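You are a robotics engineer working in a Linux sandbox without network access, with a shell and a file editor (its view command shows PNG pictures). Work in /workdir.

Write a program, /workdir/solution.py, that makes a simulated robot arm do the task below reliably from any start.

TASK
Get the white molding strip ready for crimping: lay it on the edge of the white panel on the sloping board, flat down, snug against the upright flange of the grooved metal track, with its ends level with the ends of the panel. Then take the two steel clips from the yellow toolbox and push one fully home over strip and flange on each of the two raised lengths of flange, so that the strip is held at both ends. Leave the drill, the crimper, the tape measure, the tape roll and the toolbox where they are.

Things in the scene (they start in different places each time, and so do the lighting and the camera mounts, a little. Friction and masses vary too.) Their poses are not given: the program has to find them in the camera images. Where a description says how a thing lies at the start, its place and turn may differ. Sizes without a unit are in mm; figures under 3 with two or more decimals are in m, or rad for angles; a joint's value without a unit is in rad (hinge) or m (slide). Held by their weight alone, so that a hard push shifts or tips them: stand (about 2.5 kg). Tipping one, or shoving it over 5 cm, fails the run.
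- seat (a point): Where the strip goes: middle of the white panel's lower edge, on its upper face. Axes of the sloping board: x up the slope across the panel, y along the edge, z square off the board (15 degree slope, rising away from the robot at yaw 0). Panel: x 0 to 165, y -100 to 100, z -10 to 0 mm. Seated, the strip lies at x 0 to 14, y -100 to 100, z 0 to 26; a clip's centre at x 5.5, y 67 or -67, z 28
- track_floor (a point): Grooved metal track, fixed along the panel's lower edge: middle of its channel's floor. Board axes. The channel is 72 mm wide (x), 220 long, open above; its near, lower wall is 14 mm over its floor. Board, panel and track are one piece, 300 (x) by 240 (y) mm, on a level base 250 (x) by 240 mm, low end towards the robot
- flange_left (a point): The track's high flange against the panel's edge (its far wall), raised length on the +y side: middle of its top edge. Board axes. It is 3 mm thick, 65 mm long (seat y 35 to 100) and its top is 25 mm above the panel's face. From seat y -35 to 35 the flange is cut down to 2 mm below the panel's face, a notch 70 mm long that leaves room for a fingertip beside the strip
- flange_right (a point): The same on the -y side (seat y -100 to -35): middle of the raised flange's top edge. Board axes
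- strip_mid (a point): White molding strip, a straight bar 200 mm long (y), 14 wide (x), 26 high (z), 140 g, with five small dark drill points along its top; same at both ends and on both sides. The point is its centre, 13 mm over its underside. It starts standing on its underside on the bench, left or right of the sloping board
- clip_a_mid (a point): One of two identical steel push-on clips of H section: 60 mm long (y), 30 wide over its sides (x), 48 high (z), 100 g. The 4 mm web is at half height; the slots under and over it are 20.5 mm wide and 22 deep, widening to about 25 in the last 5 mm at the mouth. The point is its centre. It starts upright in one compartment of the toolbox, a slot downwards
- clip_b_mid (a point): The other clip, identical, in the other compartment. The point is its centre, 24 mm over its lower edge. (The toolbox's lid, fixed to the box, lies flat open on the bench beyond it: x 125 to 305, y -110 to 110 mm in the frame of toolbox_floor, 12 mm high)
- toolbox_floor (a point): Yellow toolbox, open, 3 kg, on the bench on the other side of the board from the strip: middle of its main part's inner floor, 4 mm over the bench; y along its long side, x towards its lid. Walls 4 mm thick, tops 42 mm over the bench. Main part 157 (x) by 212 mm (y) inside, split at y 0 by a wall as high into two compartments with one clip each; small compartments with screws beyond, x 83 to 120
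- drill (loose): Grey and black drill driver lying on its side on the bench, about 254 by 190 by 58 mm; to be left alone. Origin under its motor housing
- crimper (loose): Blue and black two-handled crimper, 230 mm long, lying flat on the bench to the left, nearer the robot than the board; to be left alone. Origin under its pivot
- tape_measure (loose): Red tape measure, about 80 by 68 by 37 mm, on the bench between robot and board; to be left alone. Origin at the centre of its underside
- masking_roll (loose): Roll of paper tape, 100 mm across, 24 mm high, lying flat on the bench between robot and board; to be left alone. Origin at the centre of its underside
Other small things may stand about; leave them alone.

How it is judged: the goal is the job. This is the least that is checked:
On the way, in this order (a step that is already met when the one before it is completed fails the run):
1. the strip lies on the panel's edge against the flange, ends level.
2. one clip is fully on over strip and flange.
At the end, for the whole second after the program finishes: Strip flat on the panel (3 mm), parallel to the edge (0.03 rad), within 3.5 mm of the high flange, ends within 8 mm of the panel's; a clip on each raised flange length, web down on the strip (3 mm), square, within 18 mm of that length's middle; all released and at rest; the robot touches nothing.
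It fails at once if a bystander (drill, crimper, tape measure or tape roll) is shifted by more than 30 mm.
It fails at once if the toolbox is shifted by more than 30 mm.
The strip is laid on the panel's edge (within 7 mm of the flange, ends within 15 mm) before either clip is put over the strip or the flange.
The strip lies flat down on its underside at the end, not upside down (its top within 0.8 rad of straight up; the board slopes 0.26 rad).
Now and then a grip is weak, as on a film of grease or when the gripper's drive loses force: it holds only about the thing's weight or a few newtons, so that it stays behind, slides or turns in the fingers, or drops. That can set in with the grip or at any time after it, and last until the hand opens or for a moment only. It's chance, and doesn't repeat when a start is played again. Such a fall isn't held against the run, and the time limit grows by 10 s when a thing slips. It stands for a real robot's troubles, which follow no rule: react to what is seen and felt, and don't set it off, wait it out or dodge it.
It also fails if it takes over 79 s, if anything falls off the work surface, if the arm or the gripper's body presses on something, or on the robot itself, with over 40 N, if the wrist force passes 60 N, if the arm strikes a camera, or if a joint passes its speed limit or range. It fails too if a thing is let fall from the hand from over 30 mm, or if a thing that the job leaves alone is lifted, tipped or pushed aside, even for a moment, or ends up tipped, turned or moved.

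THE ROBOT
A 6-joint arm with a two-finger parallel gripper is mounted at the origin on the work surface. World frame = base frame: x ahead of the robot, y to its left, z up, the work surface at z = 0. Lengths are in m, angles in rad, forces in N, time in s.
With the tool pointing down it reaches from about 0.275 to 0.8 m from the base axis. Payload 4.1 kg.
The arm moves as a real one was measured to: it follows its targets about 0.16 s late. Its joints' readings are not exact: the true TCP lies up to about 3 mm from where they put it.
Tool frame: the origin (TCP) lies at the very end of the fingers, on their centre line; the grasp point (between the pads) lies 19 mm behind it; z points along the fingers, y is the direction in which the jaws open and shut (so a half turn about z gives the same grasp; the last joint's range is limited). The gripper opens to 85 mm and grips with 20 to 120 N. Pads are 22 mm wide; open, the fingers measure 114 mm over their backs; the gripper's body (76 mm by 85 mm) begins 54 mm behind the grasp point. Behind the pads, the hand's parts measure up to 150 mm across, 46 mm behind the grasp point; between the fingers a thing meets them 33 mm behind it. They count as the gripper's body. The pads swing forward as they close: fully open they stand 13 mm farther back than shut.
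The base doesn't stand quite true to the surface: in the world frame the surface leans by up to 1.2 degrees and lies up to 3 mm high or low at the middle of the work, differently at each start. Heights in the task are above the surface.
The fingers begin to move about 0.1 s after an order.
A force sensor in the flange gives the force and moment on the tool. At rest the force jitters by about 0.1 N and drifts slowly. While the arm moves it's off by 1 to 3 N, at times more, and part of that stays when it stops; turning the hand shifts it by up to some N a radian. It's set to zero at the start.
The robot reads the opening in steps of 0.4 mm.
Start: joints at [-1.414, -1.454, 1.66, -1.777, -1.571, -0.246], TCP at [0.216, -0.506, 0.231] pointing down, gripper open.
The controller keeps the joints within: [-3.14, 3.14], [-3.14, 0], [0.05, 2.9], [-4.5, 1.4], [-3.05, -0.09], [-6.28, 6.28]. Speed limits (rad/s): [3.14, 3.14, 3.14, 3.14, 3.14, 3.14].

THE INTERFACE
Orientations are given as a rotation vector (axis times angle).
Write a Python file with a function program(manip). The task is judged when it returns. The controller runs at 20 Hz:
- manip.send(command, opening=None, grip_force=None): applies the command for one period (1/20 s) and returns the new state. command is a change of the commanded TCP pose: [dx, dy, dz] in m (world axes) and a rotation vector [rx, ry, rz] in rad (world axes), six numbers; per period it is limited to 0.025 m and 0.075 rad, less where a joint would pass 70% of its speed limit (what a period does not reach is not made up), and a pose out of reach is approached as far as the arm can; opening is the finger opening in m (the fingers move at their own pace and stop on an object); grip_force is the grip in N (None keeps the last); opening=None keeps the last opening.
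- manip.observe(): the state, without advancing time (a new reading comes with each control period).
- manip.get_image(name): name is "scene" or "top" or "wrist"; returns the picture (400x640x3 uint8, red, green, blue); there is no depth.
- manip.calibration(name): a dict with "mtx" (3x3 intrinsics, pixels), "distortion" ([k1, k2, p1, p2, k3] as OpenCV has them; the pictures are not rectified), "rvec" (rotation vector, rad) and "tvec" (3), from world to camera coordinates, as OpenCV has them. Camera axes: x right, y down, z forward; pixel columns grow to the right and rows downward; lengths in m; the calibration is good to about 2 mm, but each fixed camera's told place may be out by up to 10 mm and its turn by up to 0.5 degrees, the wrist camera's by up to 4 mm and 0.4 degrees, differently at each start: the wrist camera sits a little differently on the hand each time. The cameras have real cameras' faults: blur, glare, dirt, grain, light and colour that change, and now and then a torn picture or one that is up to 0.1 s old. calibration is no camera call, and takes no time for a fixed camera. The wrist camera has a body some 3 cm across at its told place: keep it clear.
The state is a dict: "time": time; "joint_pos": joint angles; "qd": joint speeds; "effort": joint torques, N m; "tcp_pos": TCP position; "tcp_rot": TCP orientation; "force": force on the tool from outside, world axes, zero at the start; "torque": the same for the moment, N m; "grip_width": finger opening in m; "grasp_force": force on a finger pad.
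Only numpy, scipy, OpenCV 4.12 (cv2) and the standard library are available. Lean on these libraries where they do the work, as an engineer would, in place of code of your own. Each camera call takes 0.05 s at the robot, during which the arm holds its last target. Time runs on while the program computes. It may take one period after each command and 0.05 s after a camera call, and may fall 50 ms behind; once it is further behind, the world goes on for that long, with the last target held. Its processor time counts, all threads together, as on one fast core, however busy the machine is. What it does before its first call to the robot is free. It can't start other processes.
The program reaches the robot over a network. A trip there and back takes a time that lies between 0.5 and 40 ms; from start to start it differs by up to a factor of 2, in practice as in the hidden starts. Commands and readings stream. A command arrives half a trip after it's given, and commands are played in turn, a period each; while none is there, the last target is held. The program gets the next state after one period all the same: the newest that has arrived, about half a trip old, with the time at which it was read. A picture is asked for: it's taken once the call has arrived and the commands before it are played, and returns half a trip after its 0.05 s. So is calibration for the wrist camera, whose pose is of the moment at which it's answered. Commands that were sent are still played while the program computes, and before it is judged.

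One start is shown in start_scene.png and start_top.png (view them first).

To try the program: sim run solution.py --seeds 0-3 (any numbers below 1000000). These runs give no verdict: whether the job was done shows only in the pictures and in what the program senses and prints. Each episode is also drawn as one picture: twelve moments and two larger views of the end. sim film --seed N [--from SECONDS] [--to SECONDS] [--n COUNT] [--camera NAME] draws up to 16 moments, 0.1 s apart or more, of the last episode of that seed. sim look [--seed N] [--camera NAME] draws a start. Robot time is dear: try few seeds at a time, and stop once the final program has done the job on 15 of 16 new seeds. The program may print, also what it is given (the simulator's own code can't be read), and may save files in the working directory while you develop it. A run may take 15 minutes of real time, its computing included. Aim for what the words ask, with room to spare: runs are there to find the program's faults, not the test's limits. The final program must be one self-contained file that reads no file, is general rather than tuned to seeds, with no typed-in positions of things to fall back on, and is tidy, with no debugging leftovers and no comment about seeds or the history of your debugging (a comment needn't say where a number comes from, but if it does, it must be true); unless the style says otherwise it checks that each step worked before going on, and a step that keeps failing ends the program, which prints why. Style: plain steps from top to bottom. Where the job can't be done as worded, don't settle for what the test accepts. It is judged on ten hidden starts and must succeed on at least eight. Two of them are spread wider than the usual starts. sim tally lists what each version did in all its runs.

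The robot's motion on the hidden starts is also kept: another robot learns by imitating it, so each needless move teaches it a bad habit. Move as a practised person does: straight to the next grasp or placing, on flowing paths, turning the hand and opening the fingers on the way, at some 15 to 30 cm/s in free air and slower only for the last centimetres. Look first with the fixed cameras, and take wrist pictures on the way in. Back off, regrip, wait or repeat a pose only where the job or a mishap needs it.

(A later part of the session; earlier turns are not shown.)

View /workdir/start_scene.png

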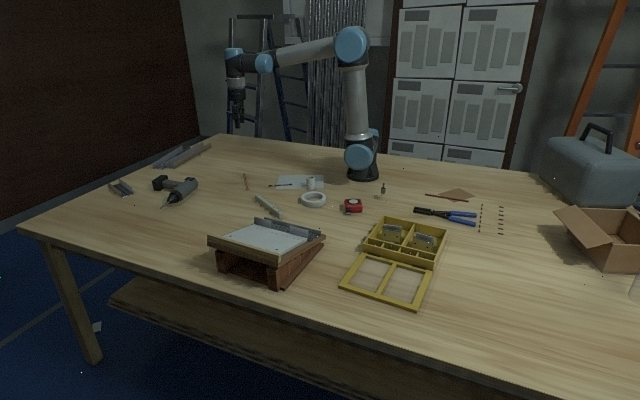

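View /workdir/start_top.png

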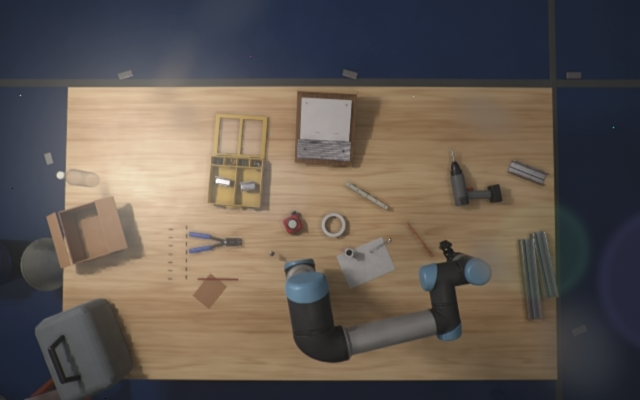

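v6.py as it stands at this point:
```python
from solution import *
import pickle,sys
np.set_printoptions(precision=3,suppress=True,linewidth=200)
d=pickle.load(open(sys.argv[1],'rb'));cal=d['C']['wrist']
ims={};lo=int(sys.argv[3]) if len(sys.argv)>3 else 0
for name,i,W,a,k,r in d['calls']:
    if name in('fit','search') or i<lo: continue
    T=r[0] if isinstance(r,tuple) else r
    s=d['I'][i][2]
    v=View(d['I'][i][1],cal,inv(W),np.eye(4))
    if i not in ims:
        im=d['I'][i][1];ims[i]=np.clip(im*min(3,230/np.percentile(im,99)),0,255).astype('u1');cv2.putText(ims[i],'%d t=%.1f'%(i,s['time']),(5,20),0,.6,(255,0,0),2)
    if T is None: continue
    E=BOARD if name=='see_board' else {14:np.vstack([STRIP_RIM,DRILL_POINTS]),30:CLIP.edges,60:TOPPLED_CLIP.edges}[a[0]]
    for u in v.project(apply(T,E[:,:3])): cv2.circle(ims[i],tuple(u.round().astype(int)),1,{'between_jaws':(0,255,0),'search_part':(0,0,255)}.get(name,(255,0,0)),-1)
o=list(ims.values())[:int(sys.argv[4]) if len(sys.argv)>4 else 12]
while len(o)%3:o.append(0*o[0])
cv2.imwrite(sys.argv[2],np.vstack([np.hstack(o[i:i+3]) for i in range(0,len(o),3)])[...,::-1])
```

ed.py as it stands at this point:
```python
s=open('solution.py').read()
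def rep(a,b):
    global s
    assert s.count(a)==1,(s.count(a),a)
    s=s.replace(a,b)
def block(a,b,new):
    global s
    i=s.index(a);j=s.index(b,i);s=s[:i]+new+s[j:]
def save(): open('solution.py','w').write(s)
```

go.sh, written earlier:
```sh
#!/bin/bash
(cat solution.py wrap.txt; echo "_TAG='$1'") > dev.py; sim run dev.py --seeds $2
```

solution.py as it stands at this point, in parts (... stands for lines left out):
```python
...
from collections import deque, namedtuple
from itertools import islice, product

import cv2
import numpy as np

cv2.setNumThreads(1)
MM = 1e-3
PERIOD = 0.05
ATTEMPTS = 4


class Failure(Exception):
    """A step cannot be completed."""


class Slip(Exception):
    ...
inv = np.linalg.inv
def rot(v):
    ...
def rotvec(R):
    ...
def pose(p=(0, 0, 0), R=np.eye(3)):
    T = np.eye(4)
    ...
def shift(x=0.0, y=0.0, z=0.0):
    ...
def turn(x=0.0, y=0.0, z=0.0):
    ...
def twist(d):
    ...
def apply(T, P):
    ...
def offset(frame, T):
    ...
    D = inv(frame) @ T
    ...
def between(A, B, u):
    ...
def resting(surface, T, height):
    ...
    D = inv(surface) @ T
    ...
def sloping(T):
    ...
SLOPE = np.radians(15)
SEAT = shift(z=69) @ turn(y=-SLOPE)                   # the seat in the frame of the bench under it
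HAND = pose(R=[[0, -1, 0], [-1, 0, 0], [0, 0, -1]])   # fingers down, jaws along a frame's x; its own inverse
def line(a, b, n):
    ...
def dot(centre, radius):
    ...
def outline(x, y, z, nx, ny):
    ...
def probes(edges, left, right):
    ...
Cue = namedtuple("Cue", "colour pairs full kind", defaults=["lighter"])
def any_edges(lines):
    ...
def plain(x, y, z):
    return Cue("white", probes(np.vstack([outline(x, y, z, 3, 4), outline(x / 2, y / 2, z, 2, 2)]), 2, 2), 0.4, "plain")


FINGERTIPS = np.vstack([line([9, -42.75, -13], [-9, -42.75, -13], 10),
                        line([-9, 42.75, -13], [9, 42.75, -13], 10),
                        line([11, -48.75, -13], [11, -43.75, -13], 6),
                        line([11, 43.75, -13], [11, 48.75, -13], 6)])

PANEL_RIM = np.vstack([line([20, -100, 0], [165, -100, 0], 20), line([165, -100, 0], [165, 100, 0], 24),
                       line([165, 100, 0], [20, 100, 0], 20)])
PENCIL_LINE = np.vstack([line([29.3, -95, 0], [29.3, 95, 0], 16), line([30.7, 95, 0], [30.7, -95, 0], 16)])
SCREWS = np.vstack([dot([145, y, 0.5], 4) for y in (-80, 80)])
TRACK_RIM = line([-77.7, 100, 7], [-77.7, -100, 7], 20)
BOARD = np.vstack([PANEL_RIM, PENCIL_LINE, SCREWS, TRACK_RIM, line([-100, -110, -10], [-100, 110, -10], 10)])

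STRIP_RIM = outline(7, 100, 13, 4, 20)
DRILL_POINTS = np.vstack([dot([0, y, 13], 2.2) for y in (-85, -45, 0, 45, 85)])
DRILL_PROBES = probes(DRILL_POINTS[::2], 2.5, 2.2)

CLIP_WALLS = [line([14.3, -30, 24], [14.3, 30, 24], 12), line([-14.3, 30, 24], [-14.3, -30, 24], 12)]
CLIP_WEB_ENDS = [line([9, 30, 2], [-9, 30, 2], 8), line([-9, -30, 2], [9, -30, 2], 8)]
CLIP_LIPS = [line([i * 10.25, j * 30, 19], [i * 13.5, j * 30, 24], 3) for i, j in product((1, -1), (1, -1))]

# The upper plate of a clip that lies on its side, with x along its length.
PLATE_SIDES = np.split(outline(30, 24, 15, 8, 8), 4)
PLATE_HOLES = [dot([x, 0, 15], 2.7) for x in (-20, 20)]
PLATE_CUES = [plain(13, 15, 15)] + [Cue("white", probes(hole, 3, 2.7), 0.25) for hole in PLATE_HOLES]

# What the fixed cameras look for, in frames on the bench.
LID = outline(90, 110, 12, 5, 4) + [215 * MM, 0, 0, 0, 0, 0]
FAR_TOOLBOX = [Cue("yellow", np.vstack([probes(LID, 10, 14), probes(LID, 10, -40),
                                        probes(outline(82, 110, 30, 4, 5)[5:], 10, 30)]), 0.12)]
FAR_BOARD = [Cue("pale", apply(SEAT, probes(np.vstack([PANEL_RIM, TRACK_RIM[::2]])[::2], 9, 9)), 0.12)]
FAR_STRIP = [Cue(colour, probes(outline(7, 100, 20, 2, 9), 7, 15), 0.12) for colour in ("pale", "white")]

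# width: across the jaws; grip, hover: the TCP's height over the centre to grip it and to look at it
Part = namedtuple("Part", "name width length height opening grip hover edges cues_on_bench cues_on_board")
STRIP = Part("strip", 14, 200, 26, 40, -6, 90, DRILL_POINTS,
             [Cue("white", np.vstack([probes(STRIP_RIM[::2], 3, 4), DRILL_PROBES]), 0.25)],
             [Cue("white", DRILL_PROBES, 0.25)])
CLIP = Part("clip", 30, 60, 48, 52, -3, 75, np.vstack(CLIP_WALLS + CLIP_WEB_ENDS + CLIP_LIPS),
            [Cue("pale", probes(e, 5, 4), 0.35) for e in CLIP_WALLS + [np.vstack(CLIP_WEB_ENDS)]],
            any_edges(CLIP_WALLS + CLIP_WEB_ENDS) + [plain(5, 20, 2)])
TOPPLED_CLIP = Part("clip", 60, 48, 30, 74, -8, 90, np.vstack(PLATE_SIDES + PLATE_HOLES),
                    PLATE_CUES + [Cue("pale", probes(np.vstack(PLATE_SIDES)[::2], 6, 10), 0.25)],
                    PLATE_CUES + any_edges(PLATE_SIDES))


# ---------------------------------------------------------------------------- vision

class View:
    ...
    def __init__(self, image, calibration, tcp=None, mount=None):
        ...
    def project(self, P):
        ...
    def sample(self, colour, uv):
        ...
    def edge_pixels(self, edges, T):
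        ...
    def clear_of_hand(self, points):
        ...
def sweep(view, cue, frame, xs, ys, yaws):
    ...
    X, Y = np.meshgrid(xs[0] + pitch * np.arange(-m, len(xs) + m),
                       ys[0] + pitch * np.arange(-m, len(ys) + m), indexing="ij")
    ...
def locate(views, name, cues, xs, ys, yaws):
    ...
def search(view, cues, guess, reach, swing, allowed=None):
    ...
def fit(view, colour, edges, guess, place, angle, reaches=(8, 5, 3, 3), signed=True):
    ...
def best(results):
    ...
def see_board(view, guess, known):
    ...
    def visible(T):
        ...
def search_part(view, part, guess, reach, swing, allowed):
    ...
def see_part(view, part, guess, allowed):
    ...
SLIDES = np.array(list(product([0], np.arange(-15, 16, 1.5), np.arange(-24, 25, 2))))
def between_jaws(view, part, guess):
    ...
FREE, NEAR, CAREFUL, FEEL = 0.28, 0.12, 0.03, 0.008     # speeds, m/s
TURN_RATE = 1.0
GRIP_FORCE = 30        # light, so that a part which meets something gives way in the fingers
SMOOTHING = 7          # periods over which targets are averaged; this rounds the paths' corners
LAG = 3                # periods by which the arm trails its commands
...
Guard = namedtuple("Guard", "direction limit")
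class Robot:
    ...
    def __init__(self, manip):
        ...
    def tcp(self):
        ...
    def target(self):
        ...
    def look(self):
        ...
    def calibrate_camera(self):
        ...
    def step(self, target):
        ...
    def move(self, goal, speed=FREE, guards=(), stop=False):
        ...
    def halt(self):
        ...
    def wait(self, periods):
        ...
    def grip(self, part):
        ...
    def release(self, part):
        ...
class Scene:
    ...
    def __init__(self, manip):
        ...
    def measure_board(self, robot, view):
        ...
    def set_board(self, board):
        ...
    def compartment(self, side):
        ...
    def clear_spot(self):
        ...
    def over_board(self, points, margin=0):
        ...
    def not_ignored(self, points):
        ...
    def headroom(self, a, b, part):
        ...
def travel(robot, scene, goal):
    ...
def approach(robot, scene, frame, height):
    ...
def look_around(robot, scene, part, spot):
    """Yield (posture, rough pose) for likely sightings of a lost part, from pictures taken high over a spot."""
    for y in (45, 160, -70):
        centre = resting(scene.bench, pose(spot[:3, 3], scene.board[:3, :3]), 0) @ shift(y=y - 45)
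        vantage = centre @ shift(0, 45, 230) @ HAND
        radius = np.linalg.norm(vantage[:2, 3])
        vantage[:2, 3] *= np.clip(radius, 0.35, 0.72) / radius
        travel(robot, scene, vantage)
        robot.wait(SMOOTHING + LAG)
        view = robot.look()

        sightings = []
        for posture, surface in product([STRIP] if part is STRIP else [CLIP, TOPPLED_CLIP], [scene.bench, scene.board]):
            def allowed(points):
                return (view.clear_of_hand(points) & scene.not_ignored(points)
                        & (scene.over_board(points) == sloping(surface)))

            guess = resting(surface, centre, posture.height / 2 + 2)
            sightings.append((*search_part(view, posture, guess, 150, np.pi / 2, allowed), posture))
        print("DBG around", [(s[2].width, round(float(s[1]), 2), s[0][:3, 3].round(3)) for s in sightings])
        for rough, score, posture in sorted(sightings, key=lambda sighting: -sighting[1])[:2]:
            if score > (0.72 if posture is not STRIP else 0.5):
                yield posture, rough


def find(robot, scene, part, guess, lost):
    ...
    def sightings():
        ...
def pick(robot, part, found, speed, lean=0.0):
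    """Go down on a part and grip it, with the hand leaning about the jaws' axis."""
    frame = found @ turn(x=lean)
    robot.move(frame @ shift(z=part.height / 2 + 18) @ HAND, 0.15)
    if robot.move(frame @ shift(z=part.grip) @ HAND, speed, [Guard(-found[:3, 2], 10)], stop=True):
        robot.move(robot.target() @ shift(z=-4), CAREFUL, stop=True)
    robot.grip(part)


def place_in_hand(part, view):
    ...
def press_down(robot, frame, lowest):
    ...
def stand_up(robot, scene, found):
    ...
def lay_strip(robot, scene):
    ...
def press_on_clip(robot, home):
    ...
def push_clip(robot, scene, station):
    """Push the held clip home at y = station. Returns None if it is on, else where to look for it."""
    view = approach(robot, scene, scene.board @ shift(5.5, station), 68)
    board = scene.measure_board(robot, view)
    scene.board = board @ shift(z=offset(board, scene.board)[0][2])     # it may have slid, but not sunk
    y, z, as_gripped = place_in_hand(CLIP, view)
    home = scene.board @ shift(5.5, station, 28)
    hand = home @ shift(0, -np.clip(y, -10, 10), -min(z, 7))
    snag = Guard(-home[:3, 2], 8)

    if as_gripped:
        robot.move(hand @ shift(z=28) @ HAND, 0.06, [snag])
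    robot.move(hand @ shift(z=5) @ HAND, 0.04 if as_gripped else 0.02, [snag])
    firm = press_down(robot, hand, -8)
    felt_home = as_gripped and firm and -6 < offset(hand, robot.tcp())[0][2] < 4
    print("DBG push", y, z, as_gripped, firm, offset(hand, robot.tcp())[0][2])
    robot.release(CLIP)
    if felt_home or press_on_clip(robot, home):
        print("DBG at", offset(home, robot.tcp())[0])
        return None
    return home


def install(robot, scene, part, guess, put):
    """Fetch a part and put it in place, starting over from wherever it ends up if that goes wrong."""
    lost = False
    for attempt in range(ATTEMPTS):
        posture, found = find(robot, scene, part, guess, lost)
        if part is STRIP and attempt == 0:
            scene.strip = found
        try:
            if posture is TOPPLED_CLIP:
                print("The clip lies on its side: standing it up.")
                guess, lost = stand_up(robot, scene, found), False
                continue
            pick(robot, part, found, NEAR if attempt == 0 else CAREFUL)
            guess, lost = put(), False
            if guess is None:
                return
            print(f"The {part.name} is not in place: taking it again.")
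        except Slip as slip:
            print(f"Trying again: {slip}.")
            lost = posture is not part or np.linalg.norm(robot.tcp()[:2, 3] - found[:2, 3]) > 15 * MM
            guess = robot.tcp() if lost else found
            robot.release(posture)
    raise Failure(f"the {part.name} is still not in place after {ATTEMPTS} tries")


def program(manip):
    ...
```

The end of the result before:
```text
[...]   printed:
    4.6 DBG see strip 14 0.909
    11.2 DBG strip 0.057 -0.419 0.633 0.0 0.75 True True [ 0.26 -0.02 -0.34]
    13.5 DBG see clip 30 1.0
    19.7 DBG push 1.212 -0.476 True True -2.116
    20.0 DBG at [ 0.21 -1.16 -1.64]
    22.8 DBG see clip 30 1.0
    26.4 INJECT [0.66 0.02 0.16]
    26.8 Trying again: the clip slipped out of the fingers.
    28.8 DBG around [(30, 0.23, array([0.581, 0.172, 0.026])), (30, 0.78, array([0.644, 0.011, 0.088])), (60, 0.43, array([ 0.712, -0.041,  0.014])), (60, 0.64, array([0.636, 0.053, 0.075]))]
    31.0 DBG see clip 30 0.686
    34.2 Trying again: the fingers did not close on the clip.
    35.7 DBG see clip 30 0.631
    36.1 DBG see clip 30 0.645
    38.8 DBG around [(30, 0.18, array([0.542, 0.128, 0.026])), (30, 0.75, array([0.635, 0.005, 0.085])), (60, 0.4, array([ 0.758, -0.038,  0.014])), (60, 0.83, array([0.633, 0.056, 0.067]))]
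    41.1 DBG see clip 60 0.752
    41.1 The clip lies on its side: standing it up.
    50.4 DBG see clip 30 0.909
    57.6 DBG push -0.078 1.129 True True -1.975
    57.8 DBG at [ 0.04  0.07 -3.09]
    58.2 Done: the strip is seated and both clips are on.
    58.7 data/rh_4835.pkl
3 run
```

```bash
cd /workdir; cat > ends.py <<'E'
import sys,cv2,numpy as np
o=[]
for f in sys.argv[2:]:
    im=cv2.imread(f)[675:1125,:600].copy();cv2.putText(im,f[10:-4],(5,440),0,.7,(0,0,255),2);o.append(im[:,60:520])
while len(o)%4:o.append(0*o[0])
cv2.imwrite(sys.argv[1],np.vstack([np.hstack(o[i:i+4]) for i in range(0,len(o),4)]))
E
python3 ends.py a.png $(ls -t pics/film_*.png | head -6); python3 v6.py data/rh_6157.pkl b.png 9 6;python3 v6.py data/rh_4835.pkl c.png 9 9; python3 -c "
import cv2,numpy as np,pickle;cv2.imwrite('b.png',np.vstack([cv2.imread('b.png'),cv2.imread('c.png')]))
d=pickle.load(open('data/rh_2633.pkl','rb'))
for s,c,o in d['L'][::2]:
    if abs(s['qd']).max()>1.6: print(round(s['time'],2),s['qd'].round(1),s['joint_pos'].round(1),s['tcp_pos'].round(2))"
```

View /workdir/a.png

View /workdir/b.png

```text
31.11 [-0.   0.2  0.8 -1.8  0.1  0. ] [-0.2 -1.9  2.5 -2.6 -1.6  3.1] [0.41 0.07 0.13]
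31.21 [-0.   0.4  0.8 -2.1  0.1  0. ] [-0.2 -1.9  2.6 -2.8 -1.6  3.1] [0.41 0.07 0.12]
31.31 [-0.   0.7  0.7 -2.   0.   0. ] [-0.2 -1.8  2.7 -3.  -1.5  3.1] [0.41 0.07 0.11]
31.41 [-0.   0.7  0.4 -1.6  0.   0. ] [-0.2 -1.7  2.7 -3.2 -1.5  3.1] [0.41 0.07 0.09]
```

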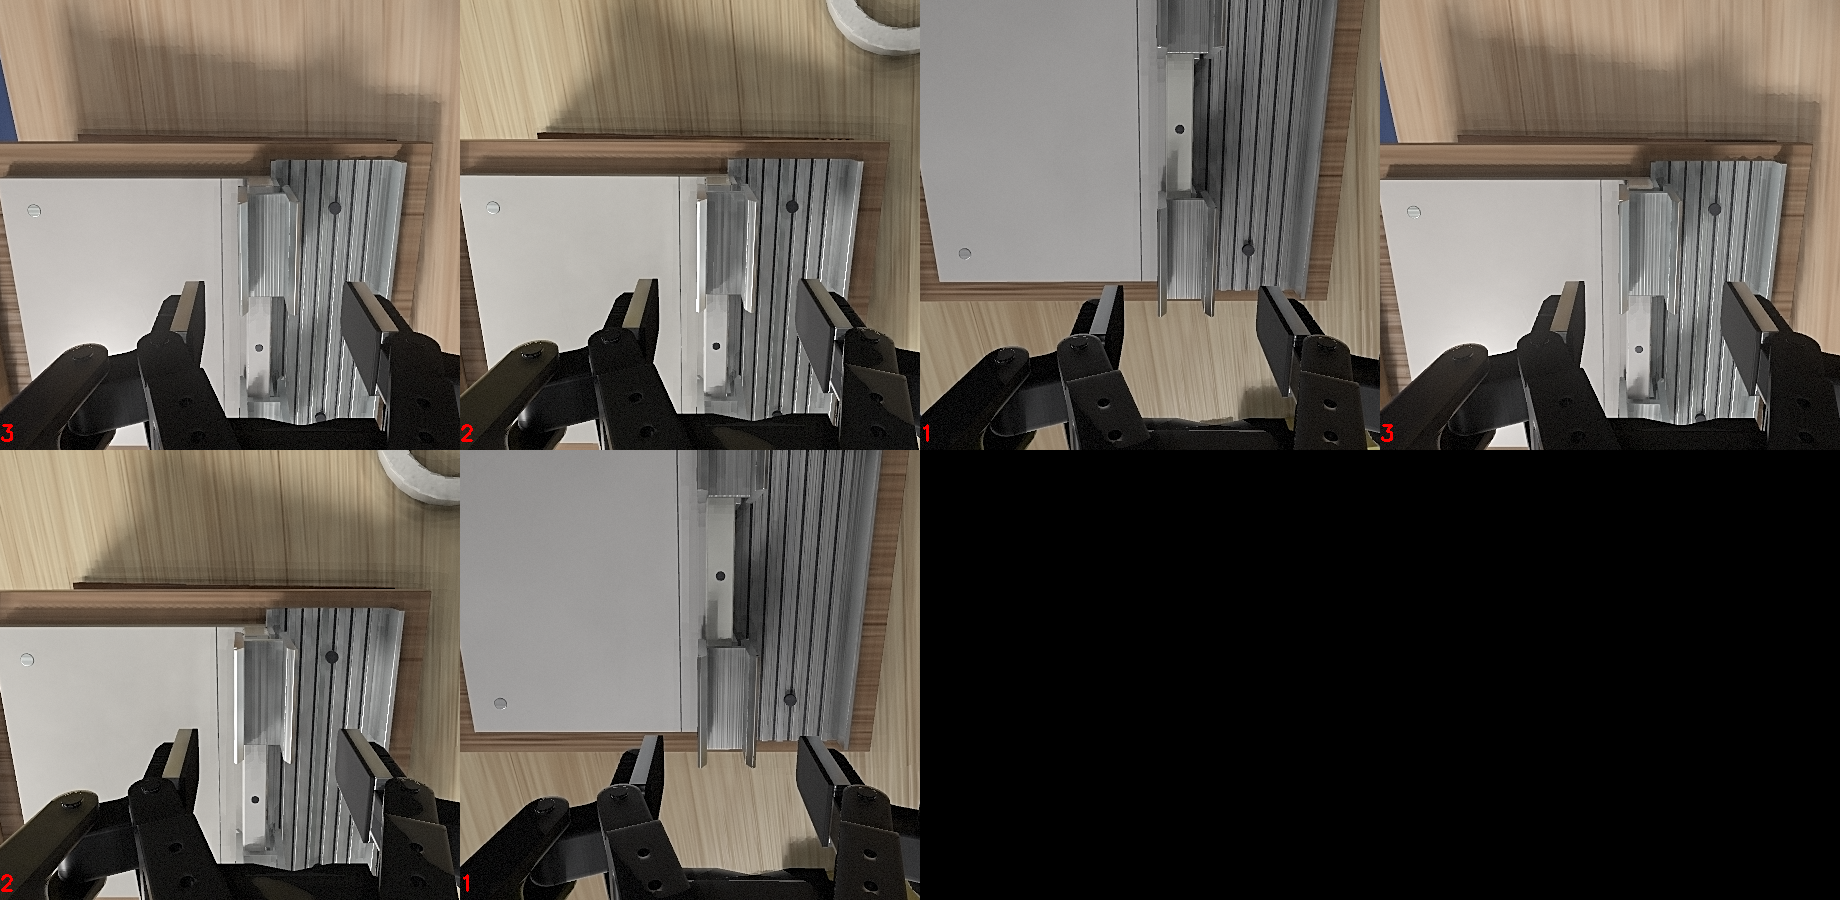

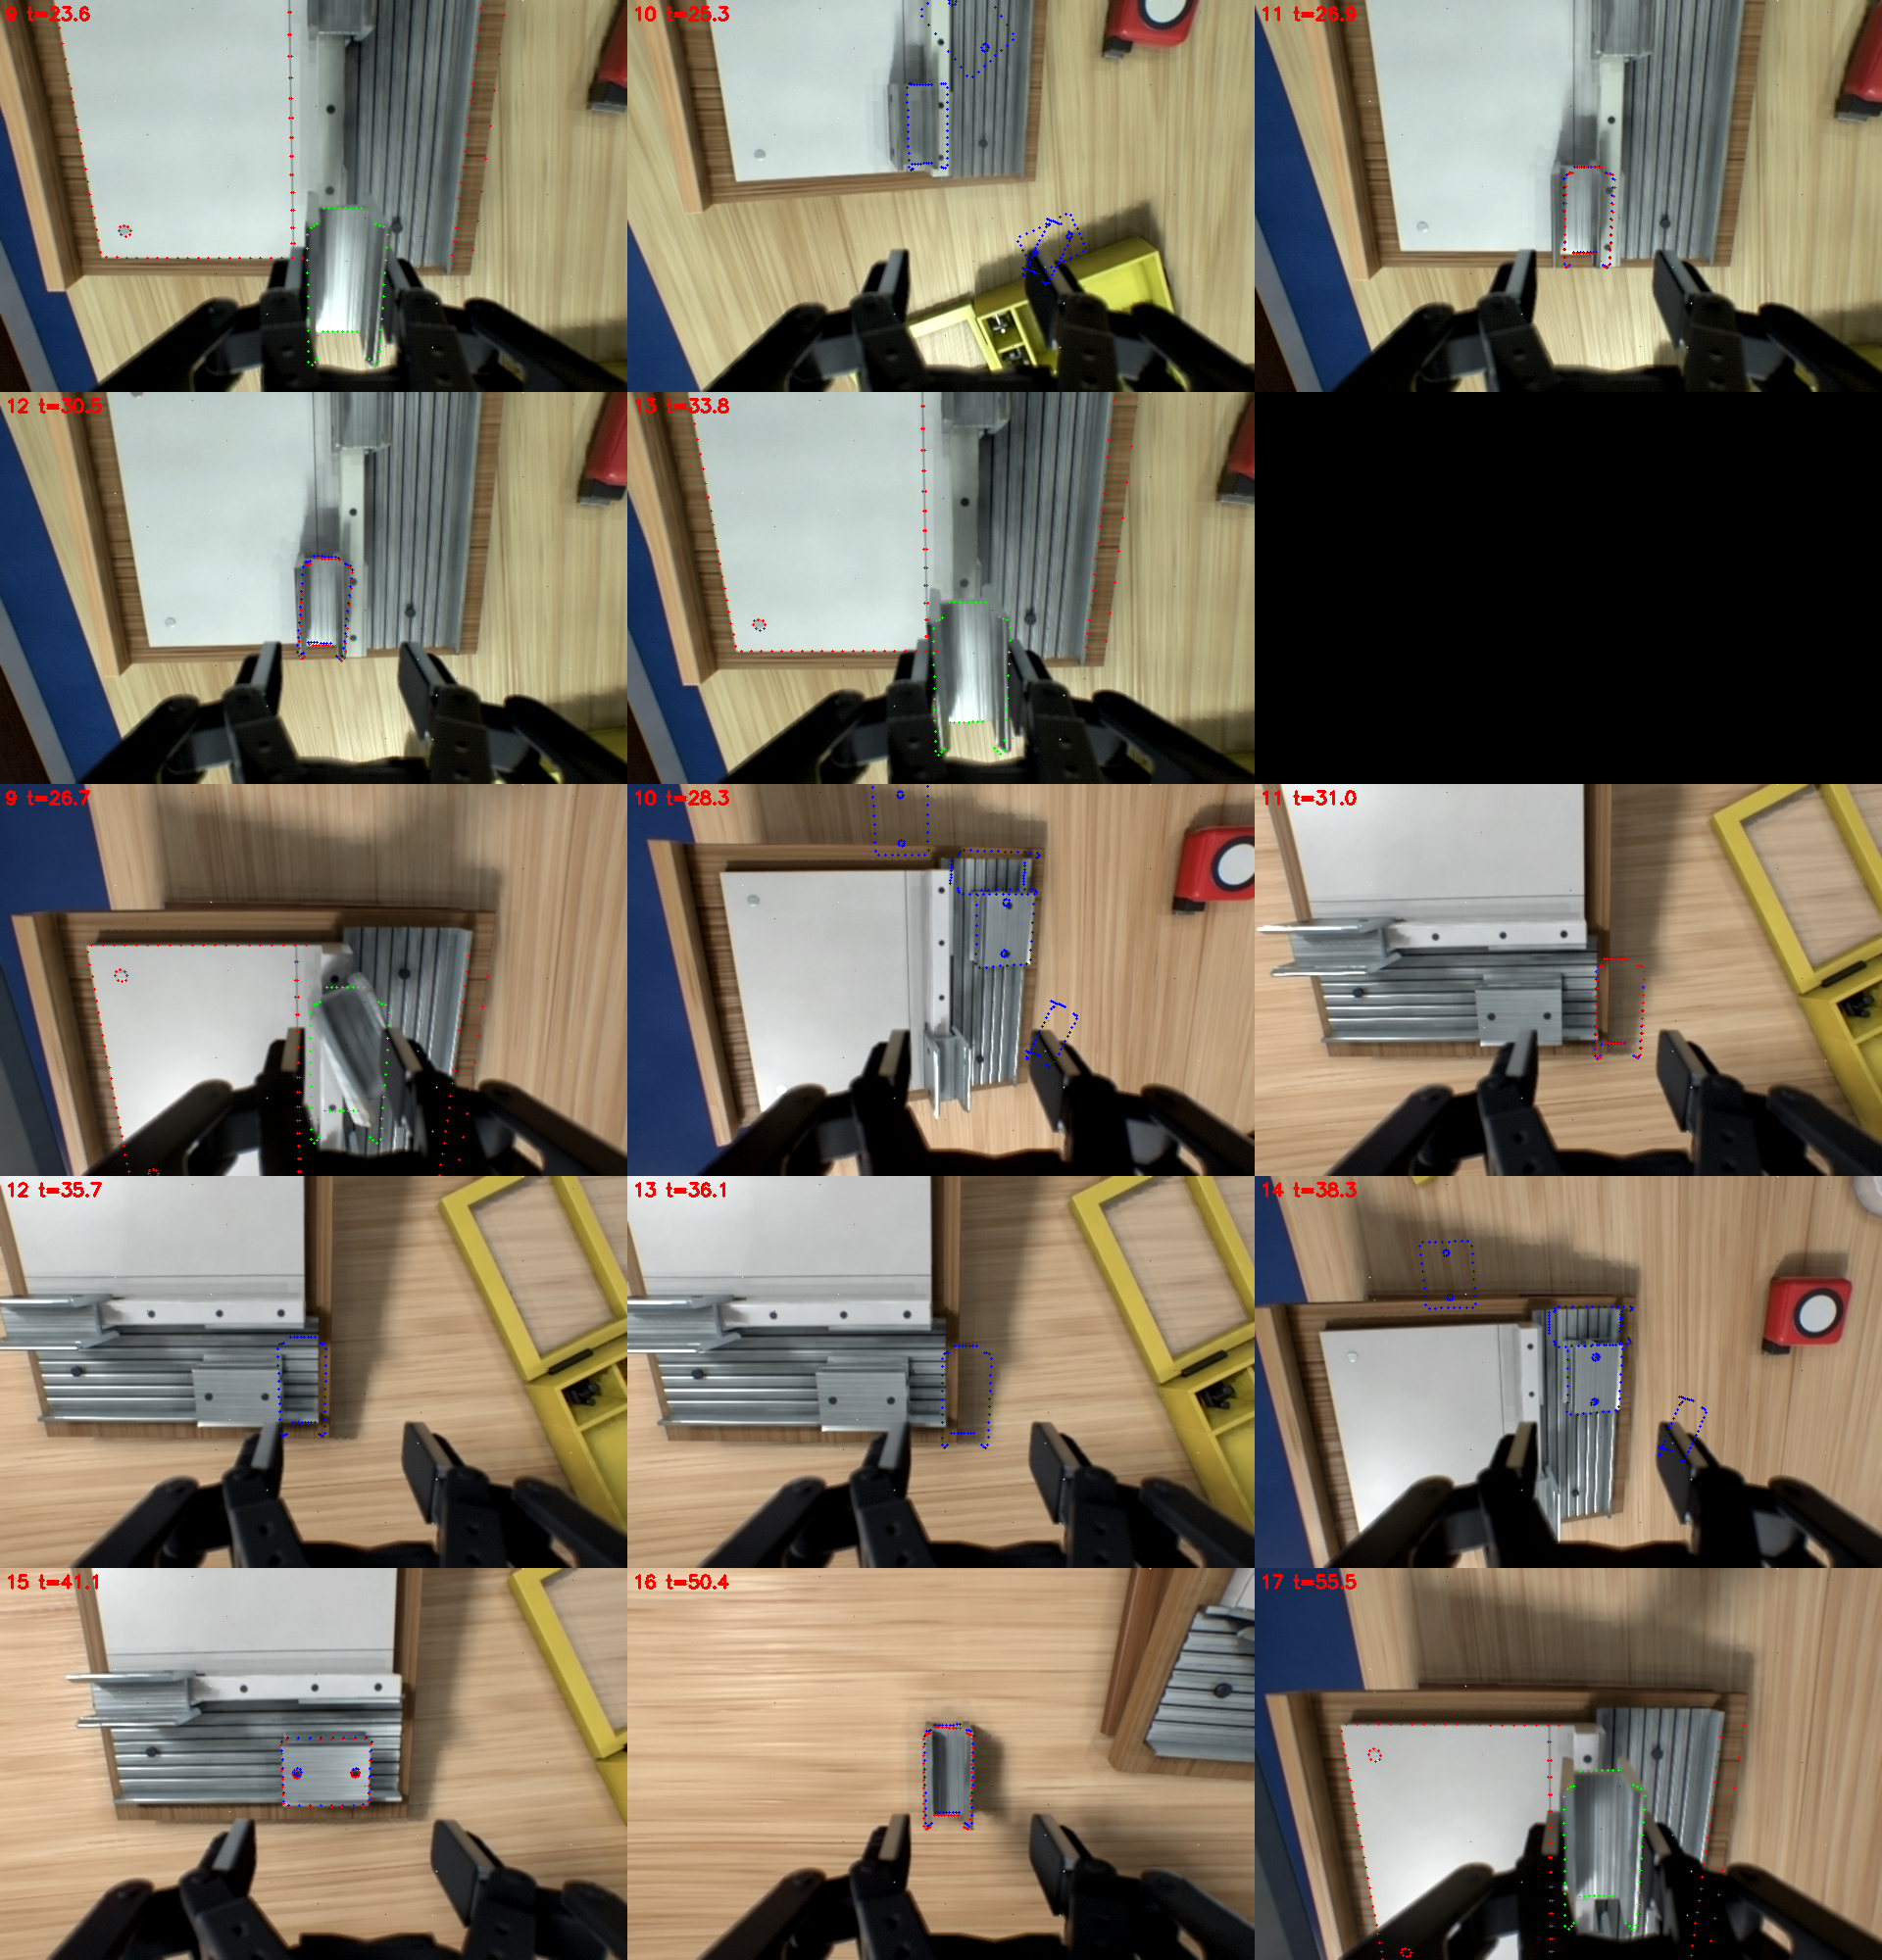

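```bash
cd /workdir; python3 - <<'E'
from ed import *
rep("robot.move(frame @ shift(z=part.height / 2 + 18) @ HAND, 0.15)","robot.move(frame @ shift(z=part.height / 2 + 18) @ HAND, 0.07 if lean else 0.15)")
rep('''            sightings.append((*search_part(view, posture, guess, 150, np.pi / 2, allowed), posture))
''','''            rough, score = search_part(view, posture, guess, 150, np.pi / 2, allowed)
            sightings.append((rough, score - posture.clutter, posture))
''')
rep('''        for rough, score, posture in sorted(sightings, key=lambda sighting: -sighting[1])[:2]:
            if score > (0.72 if posture is not STRIP else 0.5):''','''        for rough, margin, posture in sorted(sightings, key=lambda sighting: -sighting[1])[:2]:
            if margin > 0:''')
rep('''# width: across the jaws; grip, hover: the TCP's height over the centre to grip it and to look at it
Part = namedtuple("Part", "name width length height opening grip hover edges''','''# width: across the jaws; grip, hover: the TCP's height over the centre to grip it and to look at it;
# clutter: the score that other things reach in a wide search
Part = namedtuple("Part", "name width length height opening grip hover clutter edges''')
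rep("-6, 90, DRILL","-6, 90, 0.55, DRILL");rep("-3, 75, np","-3, 75, 0.74, np");rep("-8, 90, np","-8, 90, 0.6, np")
rep("            pick(robot, part, found, NEAR","""            if part is CLIP and sloping(found):     # keep the fingertips above the strip and the flange
                posture = CLIP._replace(grip=8)
            pick(robot, posture, found, NEAR""")
rep("lost = posture is not part or","lost = posture is TOPPLED_CLIP or")
rep("place_in_hand(CLIP, view)","place_in_hand(robot.held, view)")
rep("ATTEMPTS = 4","ATTEMPTS = 5")
save()
E
(./go.sh i 14 "(1,0.55)"; ./go.sh j 15-16 "(1,1.3)";  ./go.sh k 17-18 "(1,2.3)") | grep -v drawn
```

```text
seed 14: ran (44.68 s, 4.51 s of it while the program computed)
  peaks (forces smoothed over 0.04 s; joint_speed as a share of its limit): {'wrist_N': 27.89, 'joint_speed': 0.4}
  printed:
    3.1 DBG see strip 14 0.913
    5.1 INJECT [ 0.59 -0.3   0.08]
    5.5 Trying again: the strip slipped out of the fingers.
    7.4 DBG around [(14, -0.24, array([ 0.624, -0.287,  0.015])), (14, -0.55, array([ 0.472, -0.417,  0.001]))]
    9.2 DBG around [(14, -0.14, array([ 0.652, -0.059,  0.015])), (14, 0.2, array([ 0.691, -0.015,  0.075]))]
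    10.8 DBG see strip 14 0.855
    11.3 DBG see strip 14 0.823
    13.6 Trying again: the fingers did not close on the strip.
    14.8 DBG see strip 14 0.775
    15.3 DBG see strip 14 0.746
    17.4 DBG around [(14, -0.04, array([ 0.743, -0.04 ,  0.015])), (14, 0.27, array([0.682, 0.018, 0.081]))]
    18.7 DBG see strip 14 0.913
    19.1 DBG see strip 14 0.873
    21.1 DBG around [(14, -0.13, array([0.683, 0.207, 0.015])), (14, 0.33, array([0.666, 0.089, 0.079]))]
    22.2 DBG see strip 14 0.779
    22.6 DBG see strip 14 0.814
    24.6 DBG around [(14, -0.18, array([ 0.596, -0.006,  0.015])), (14, 0.15, array([ 0.704, -0.037,  0.077]))]
    26.3 DBG see strip 14 0.71
    29.4 Trying again: the fingers did not close on the strip.
    30.8 DBG see strip 14 0.78
    31.2 DBG see strip 14 0.734
    33.3 DBG around [(14, -0.03, array([ 0.736, -0.038,  0.015])), (14, 0.36, array([0.677, 0.032, 0.08 ]))]
    34.5 DBG see strip 14 0.872
    37.6 Trying again: the fingers did not close on the strip.
    39.0 DBG see strip 14 0.935
    42.5 Trying again: the fingers did not close on the strip.
    42.9 Stopped: the strip is still not in place after 5 tries.
    43.4 data/ri_5210.pkl
1 run
seed 15: ran (38.64 s, 3.21 s of it while the program computed)
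  peaks (forces smoothed over 0.04 s; joint_speed as a share of its limit): {'wrist_N': 32.63, 'joint_speed': 0.47}
  printed:
    2.4 DBG see strip 14 0.974
    5.3 INJECT [ 0.42 -0.19  0.15]
    5.7 Trying again: the strip slipped out of the fingers.
    7.6 DBG around [(14, -0.18, array([ 0.4  , -0.129,  0.015])), (14, 0.18, array([ 0.399, -0.007,  0.074]))]
    8.9 DBG see strip 14 0.833
    9.3 DBG see strip 14 0.82
    11.2 DBG around [(14, -0.06, array([ 0.482, -0.041,  0.015])), (14, 0.26, array([0.432, 0.051, 0.073]))]
    12.5 DBG see strip 14 0.934
    12.9 DBG see strip 14 0.954
    15.7 Trying again: the fingers did not close on the strip.
    17.1 DBG see strip 14 0.917
    17.5 DBG see strip 14 0.913
    19.3 DBG around [(14, -0.1, array([ 0.487, -0.042,  0.015])), (14, 0.36, array([0.425, 0.006, 0.08 ]))]
    20.6 DBG see strip 14 0.867
    23.8 Trying again: the fingers did not close on the strip.
    25.3 DBG see strip 14 0.79
    25.7 DBG see strip 14 0.821
    27.4 DBG around [(14, -0.12, array([ 0.487, -0.041,  0.015])), (14, 0.24, array([0.412, 0.041, 0.068]))]
    29.0 DBG see strip 14 0.841
    29.4 DBG see strip 14 0.773
    31.4 DBG around [(14, -0.1, array([0.465, 0.228, 0.015])), (14, 0.29, array([0.44 , 0.123, 0.072]))]
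    32.8 DBG see strip 14 0.798
    33.2 DBG see strip 14 0.802
    34.8 DBG around [(14, -0.13, array([ 0.42 , -0.056,  0.015])), (14, 0.33, array([0.407, 0.006, 0.075]))]
    36.4 DBG see strip 14 0.845
    36.8 DBG see strip 14 0.85
    36.8 Stopped: the strip is not seen lying in a way in which it can be taken.
    37.3 data/rj_9030.pkl
seed 16: ran (19.36 s, 1.6 s of it while the program computed)
  peaks (forces smoothed over 0.04 s; joint_speed as a share of its limit): {'wrist_N': 4.7, 'joint_speed': 0.34}
  printed:
    4.6 DBG see strip 14 1.0
    7.4 INJECT [0.55 0.25 0.14]
    7.8 Trying again: the strip slipped out of the fingers.
    9.7 DBG around [(14, -0.17, array([0.563, 0.133, 0.015])), (14, 0.16, array([0.703, 0.052, 0.086]))]
    11.5 DBG see strip 14 0.666
    11.9 DBG see strip 14 0.698
    14.2 DBG around [(14, -0.24, array([0.483, 0.178, 0.015])), (14, -0.55, array([0.43 , 0.121, 0.012]))]
    16.0 DBG around [(14, -0.09, array([0.638, 0.118, 0.015])), (14, 0.32, array([ 0.636, -0.002,  0.069]))]
    17.1 DBG see strip 14 0.816
    17.6 DBG see strip 14 0.792
    17.6 Stopped: the strip is not seen lying in a way in which it can be taken.
    18.1 data/rj_8368.pkl
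2 run
seed 17: ran (32.17 s, 2.4 s of it while the program computed)
  peaks (forces smoothed over 0.04 s; joint_speed as a share of its limit): {'wrist_N': 57.07, 'joint_speed': 0.44}
  printed:
    2.3 DBG see strip 14 1.0
    6.1 INJECT [ 0.58 -0.06  0.16]
    6.5 Trying again: the strip slipped out of the fingers.
    8.4 DBG around [(14, -0.2, array([0.725, 0.128, 0.015])), (14, 0.34, array([ 0.616, -0.011,  0.078]))]
    9.7 DBG see strip 14 0.811
    12.9 Trying again: the fingers did not close on the strip.
    14.3 DBG see strip 14 0.868
    14.7 DBG see strip 14 0.881
    17.6 Trying again: the fingers did not close on the strip.
    19.1 DBG see strip 14 0.805
    19.5 DBG see strip 14 0.791
    21.0 DBG around [(14, -0.04, array([ 0.658, -0.148,  0.015])), (14, 0.35, array([ 0.611, -0.042,  0.084]))]
    22.2 DBG see strip 14 0.771
    22.6 DBG see strip 14 0.754
    24.3 DBG around [(14, -0.07, array([0.626, 0.117, 0.015])), (14, 0.24, array([0.623, 0.021, 0.079]))]
    26.0 DBG see strip 14 0.776
    26.4 DBG see strip 14 0.767
    28.4 DBG around [(14, -0.09, array([ 0.677, -0.136,  0.015])), (14, 0.23, array([ 0.608, -0.099,  0.084]))]
    29.9 DBG see strip 14 0.69
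    30.4 DBG see strip 14 0.629
    30.4 Stopped: the strip is not seen lying in a way in which it can be taken.
    30.9 data/rk_86.pkl
seed 18: ran (20.52 s, 1.88 s of it while the program computed)
  peaks (forces smoothed over 0.04 s; joint_speed as a share of its limit): {'wrist_N': 4.82, 'joint_speed': 0.45}
  printed:
    2.8 DBG see strip 14 1.0
    6.5 INJECT [ 0.52 -0.02  0.13]
    7.0 Trying again: the strip slipped out of the fingers.
    9.0 DBG around [(14, -0.18, array([0.387, 0.054, 0.016])), (14, 0.31, array([ 0.484, -0.034,  0.079]))]
    10.6 DBG see strip 14 0.691
    11.0 DBG see strip 14 0.772
    13.0 DBG around [(14, -0.0, array([0.419, 0.176, 0.016])), (14, 0.33, array([0.51 , 0.049, 0.084]))]
    14.4 DBG see strip 14 0.756
    14.8 DBG see strip 14 0.804
    16.5 DBG around [(14, -0.17, array([ 0.457, -0.176,  0.017])), (14, 0.23, array([ 0.515, -0.063,  0.089]))]
    18.3 DBG see strip 14 0.706
    18.7 DBG see strip 14 0.827
    18.7 Stopped: the strip is not seen lying in a way in which it can be taken.
    19.2 data/rk_5682.pkl
2 run
```

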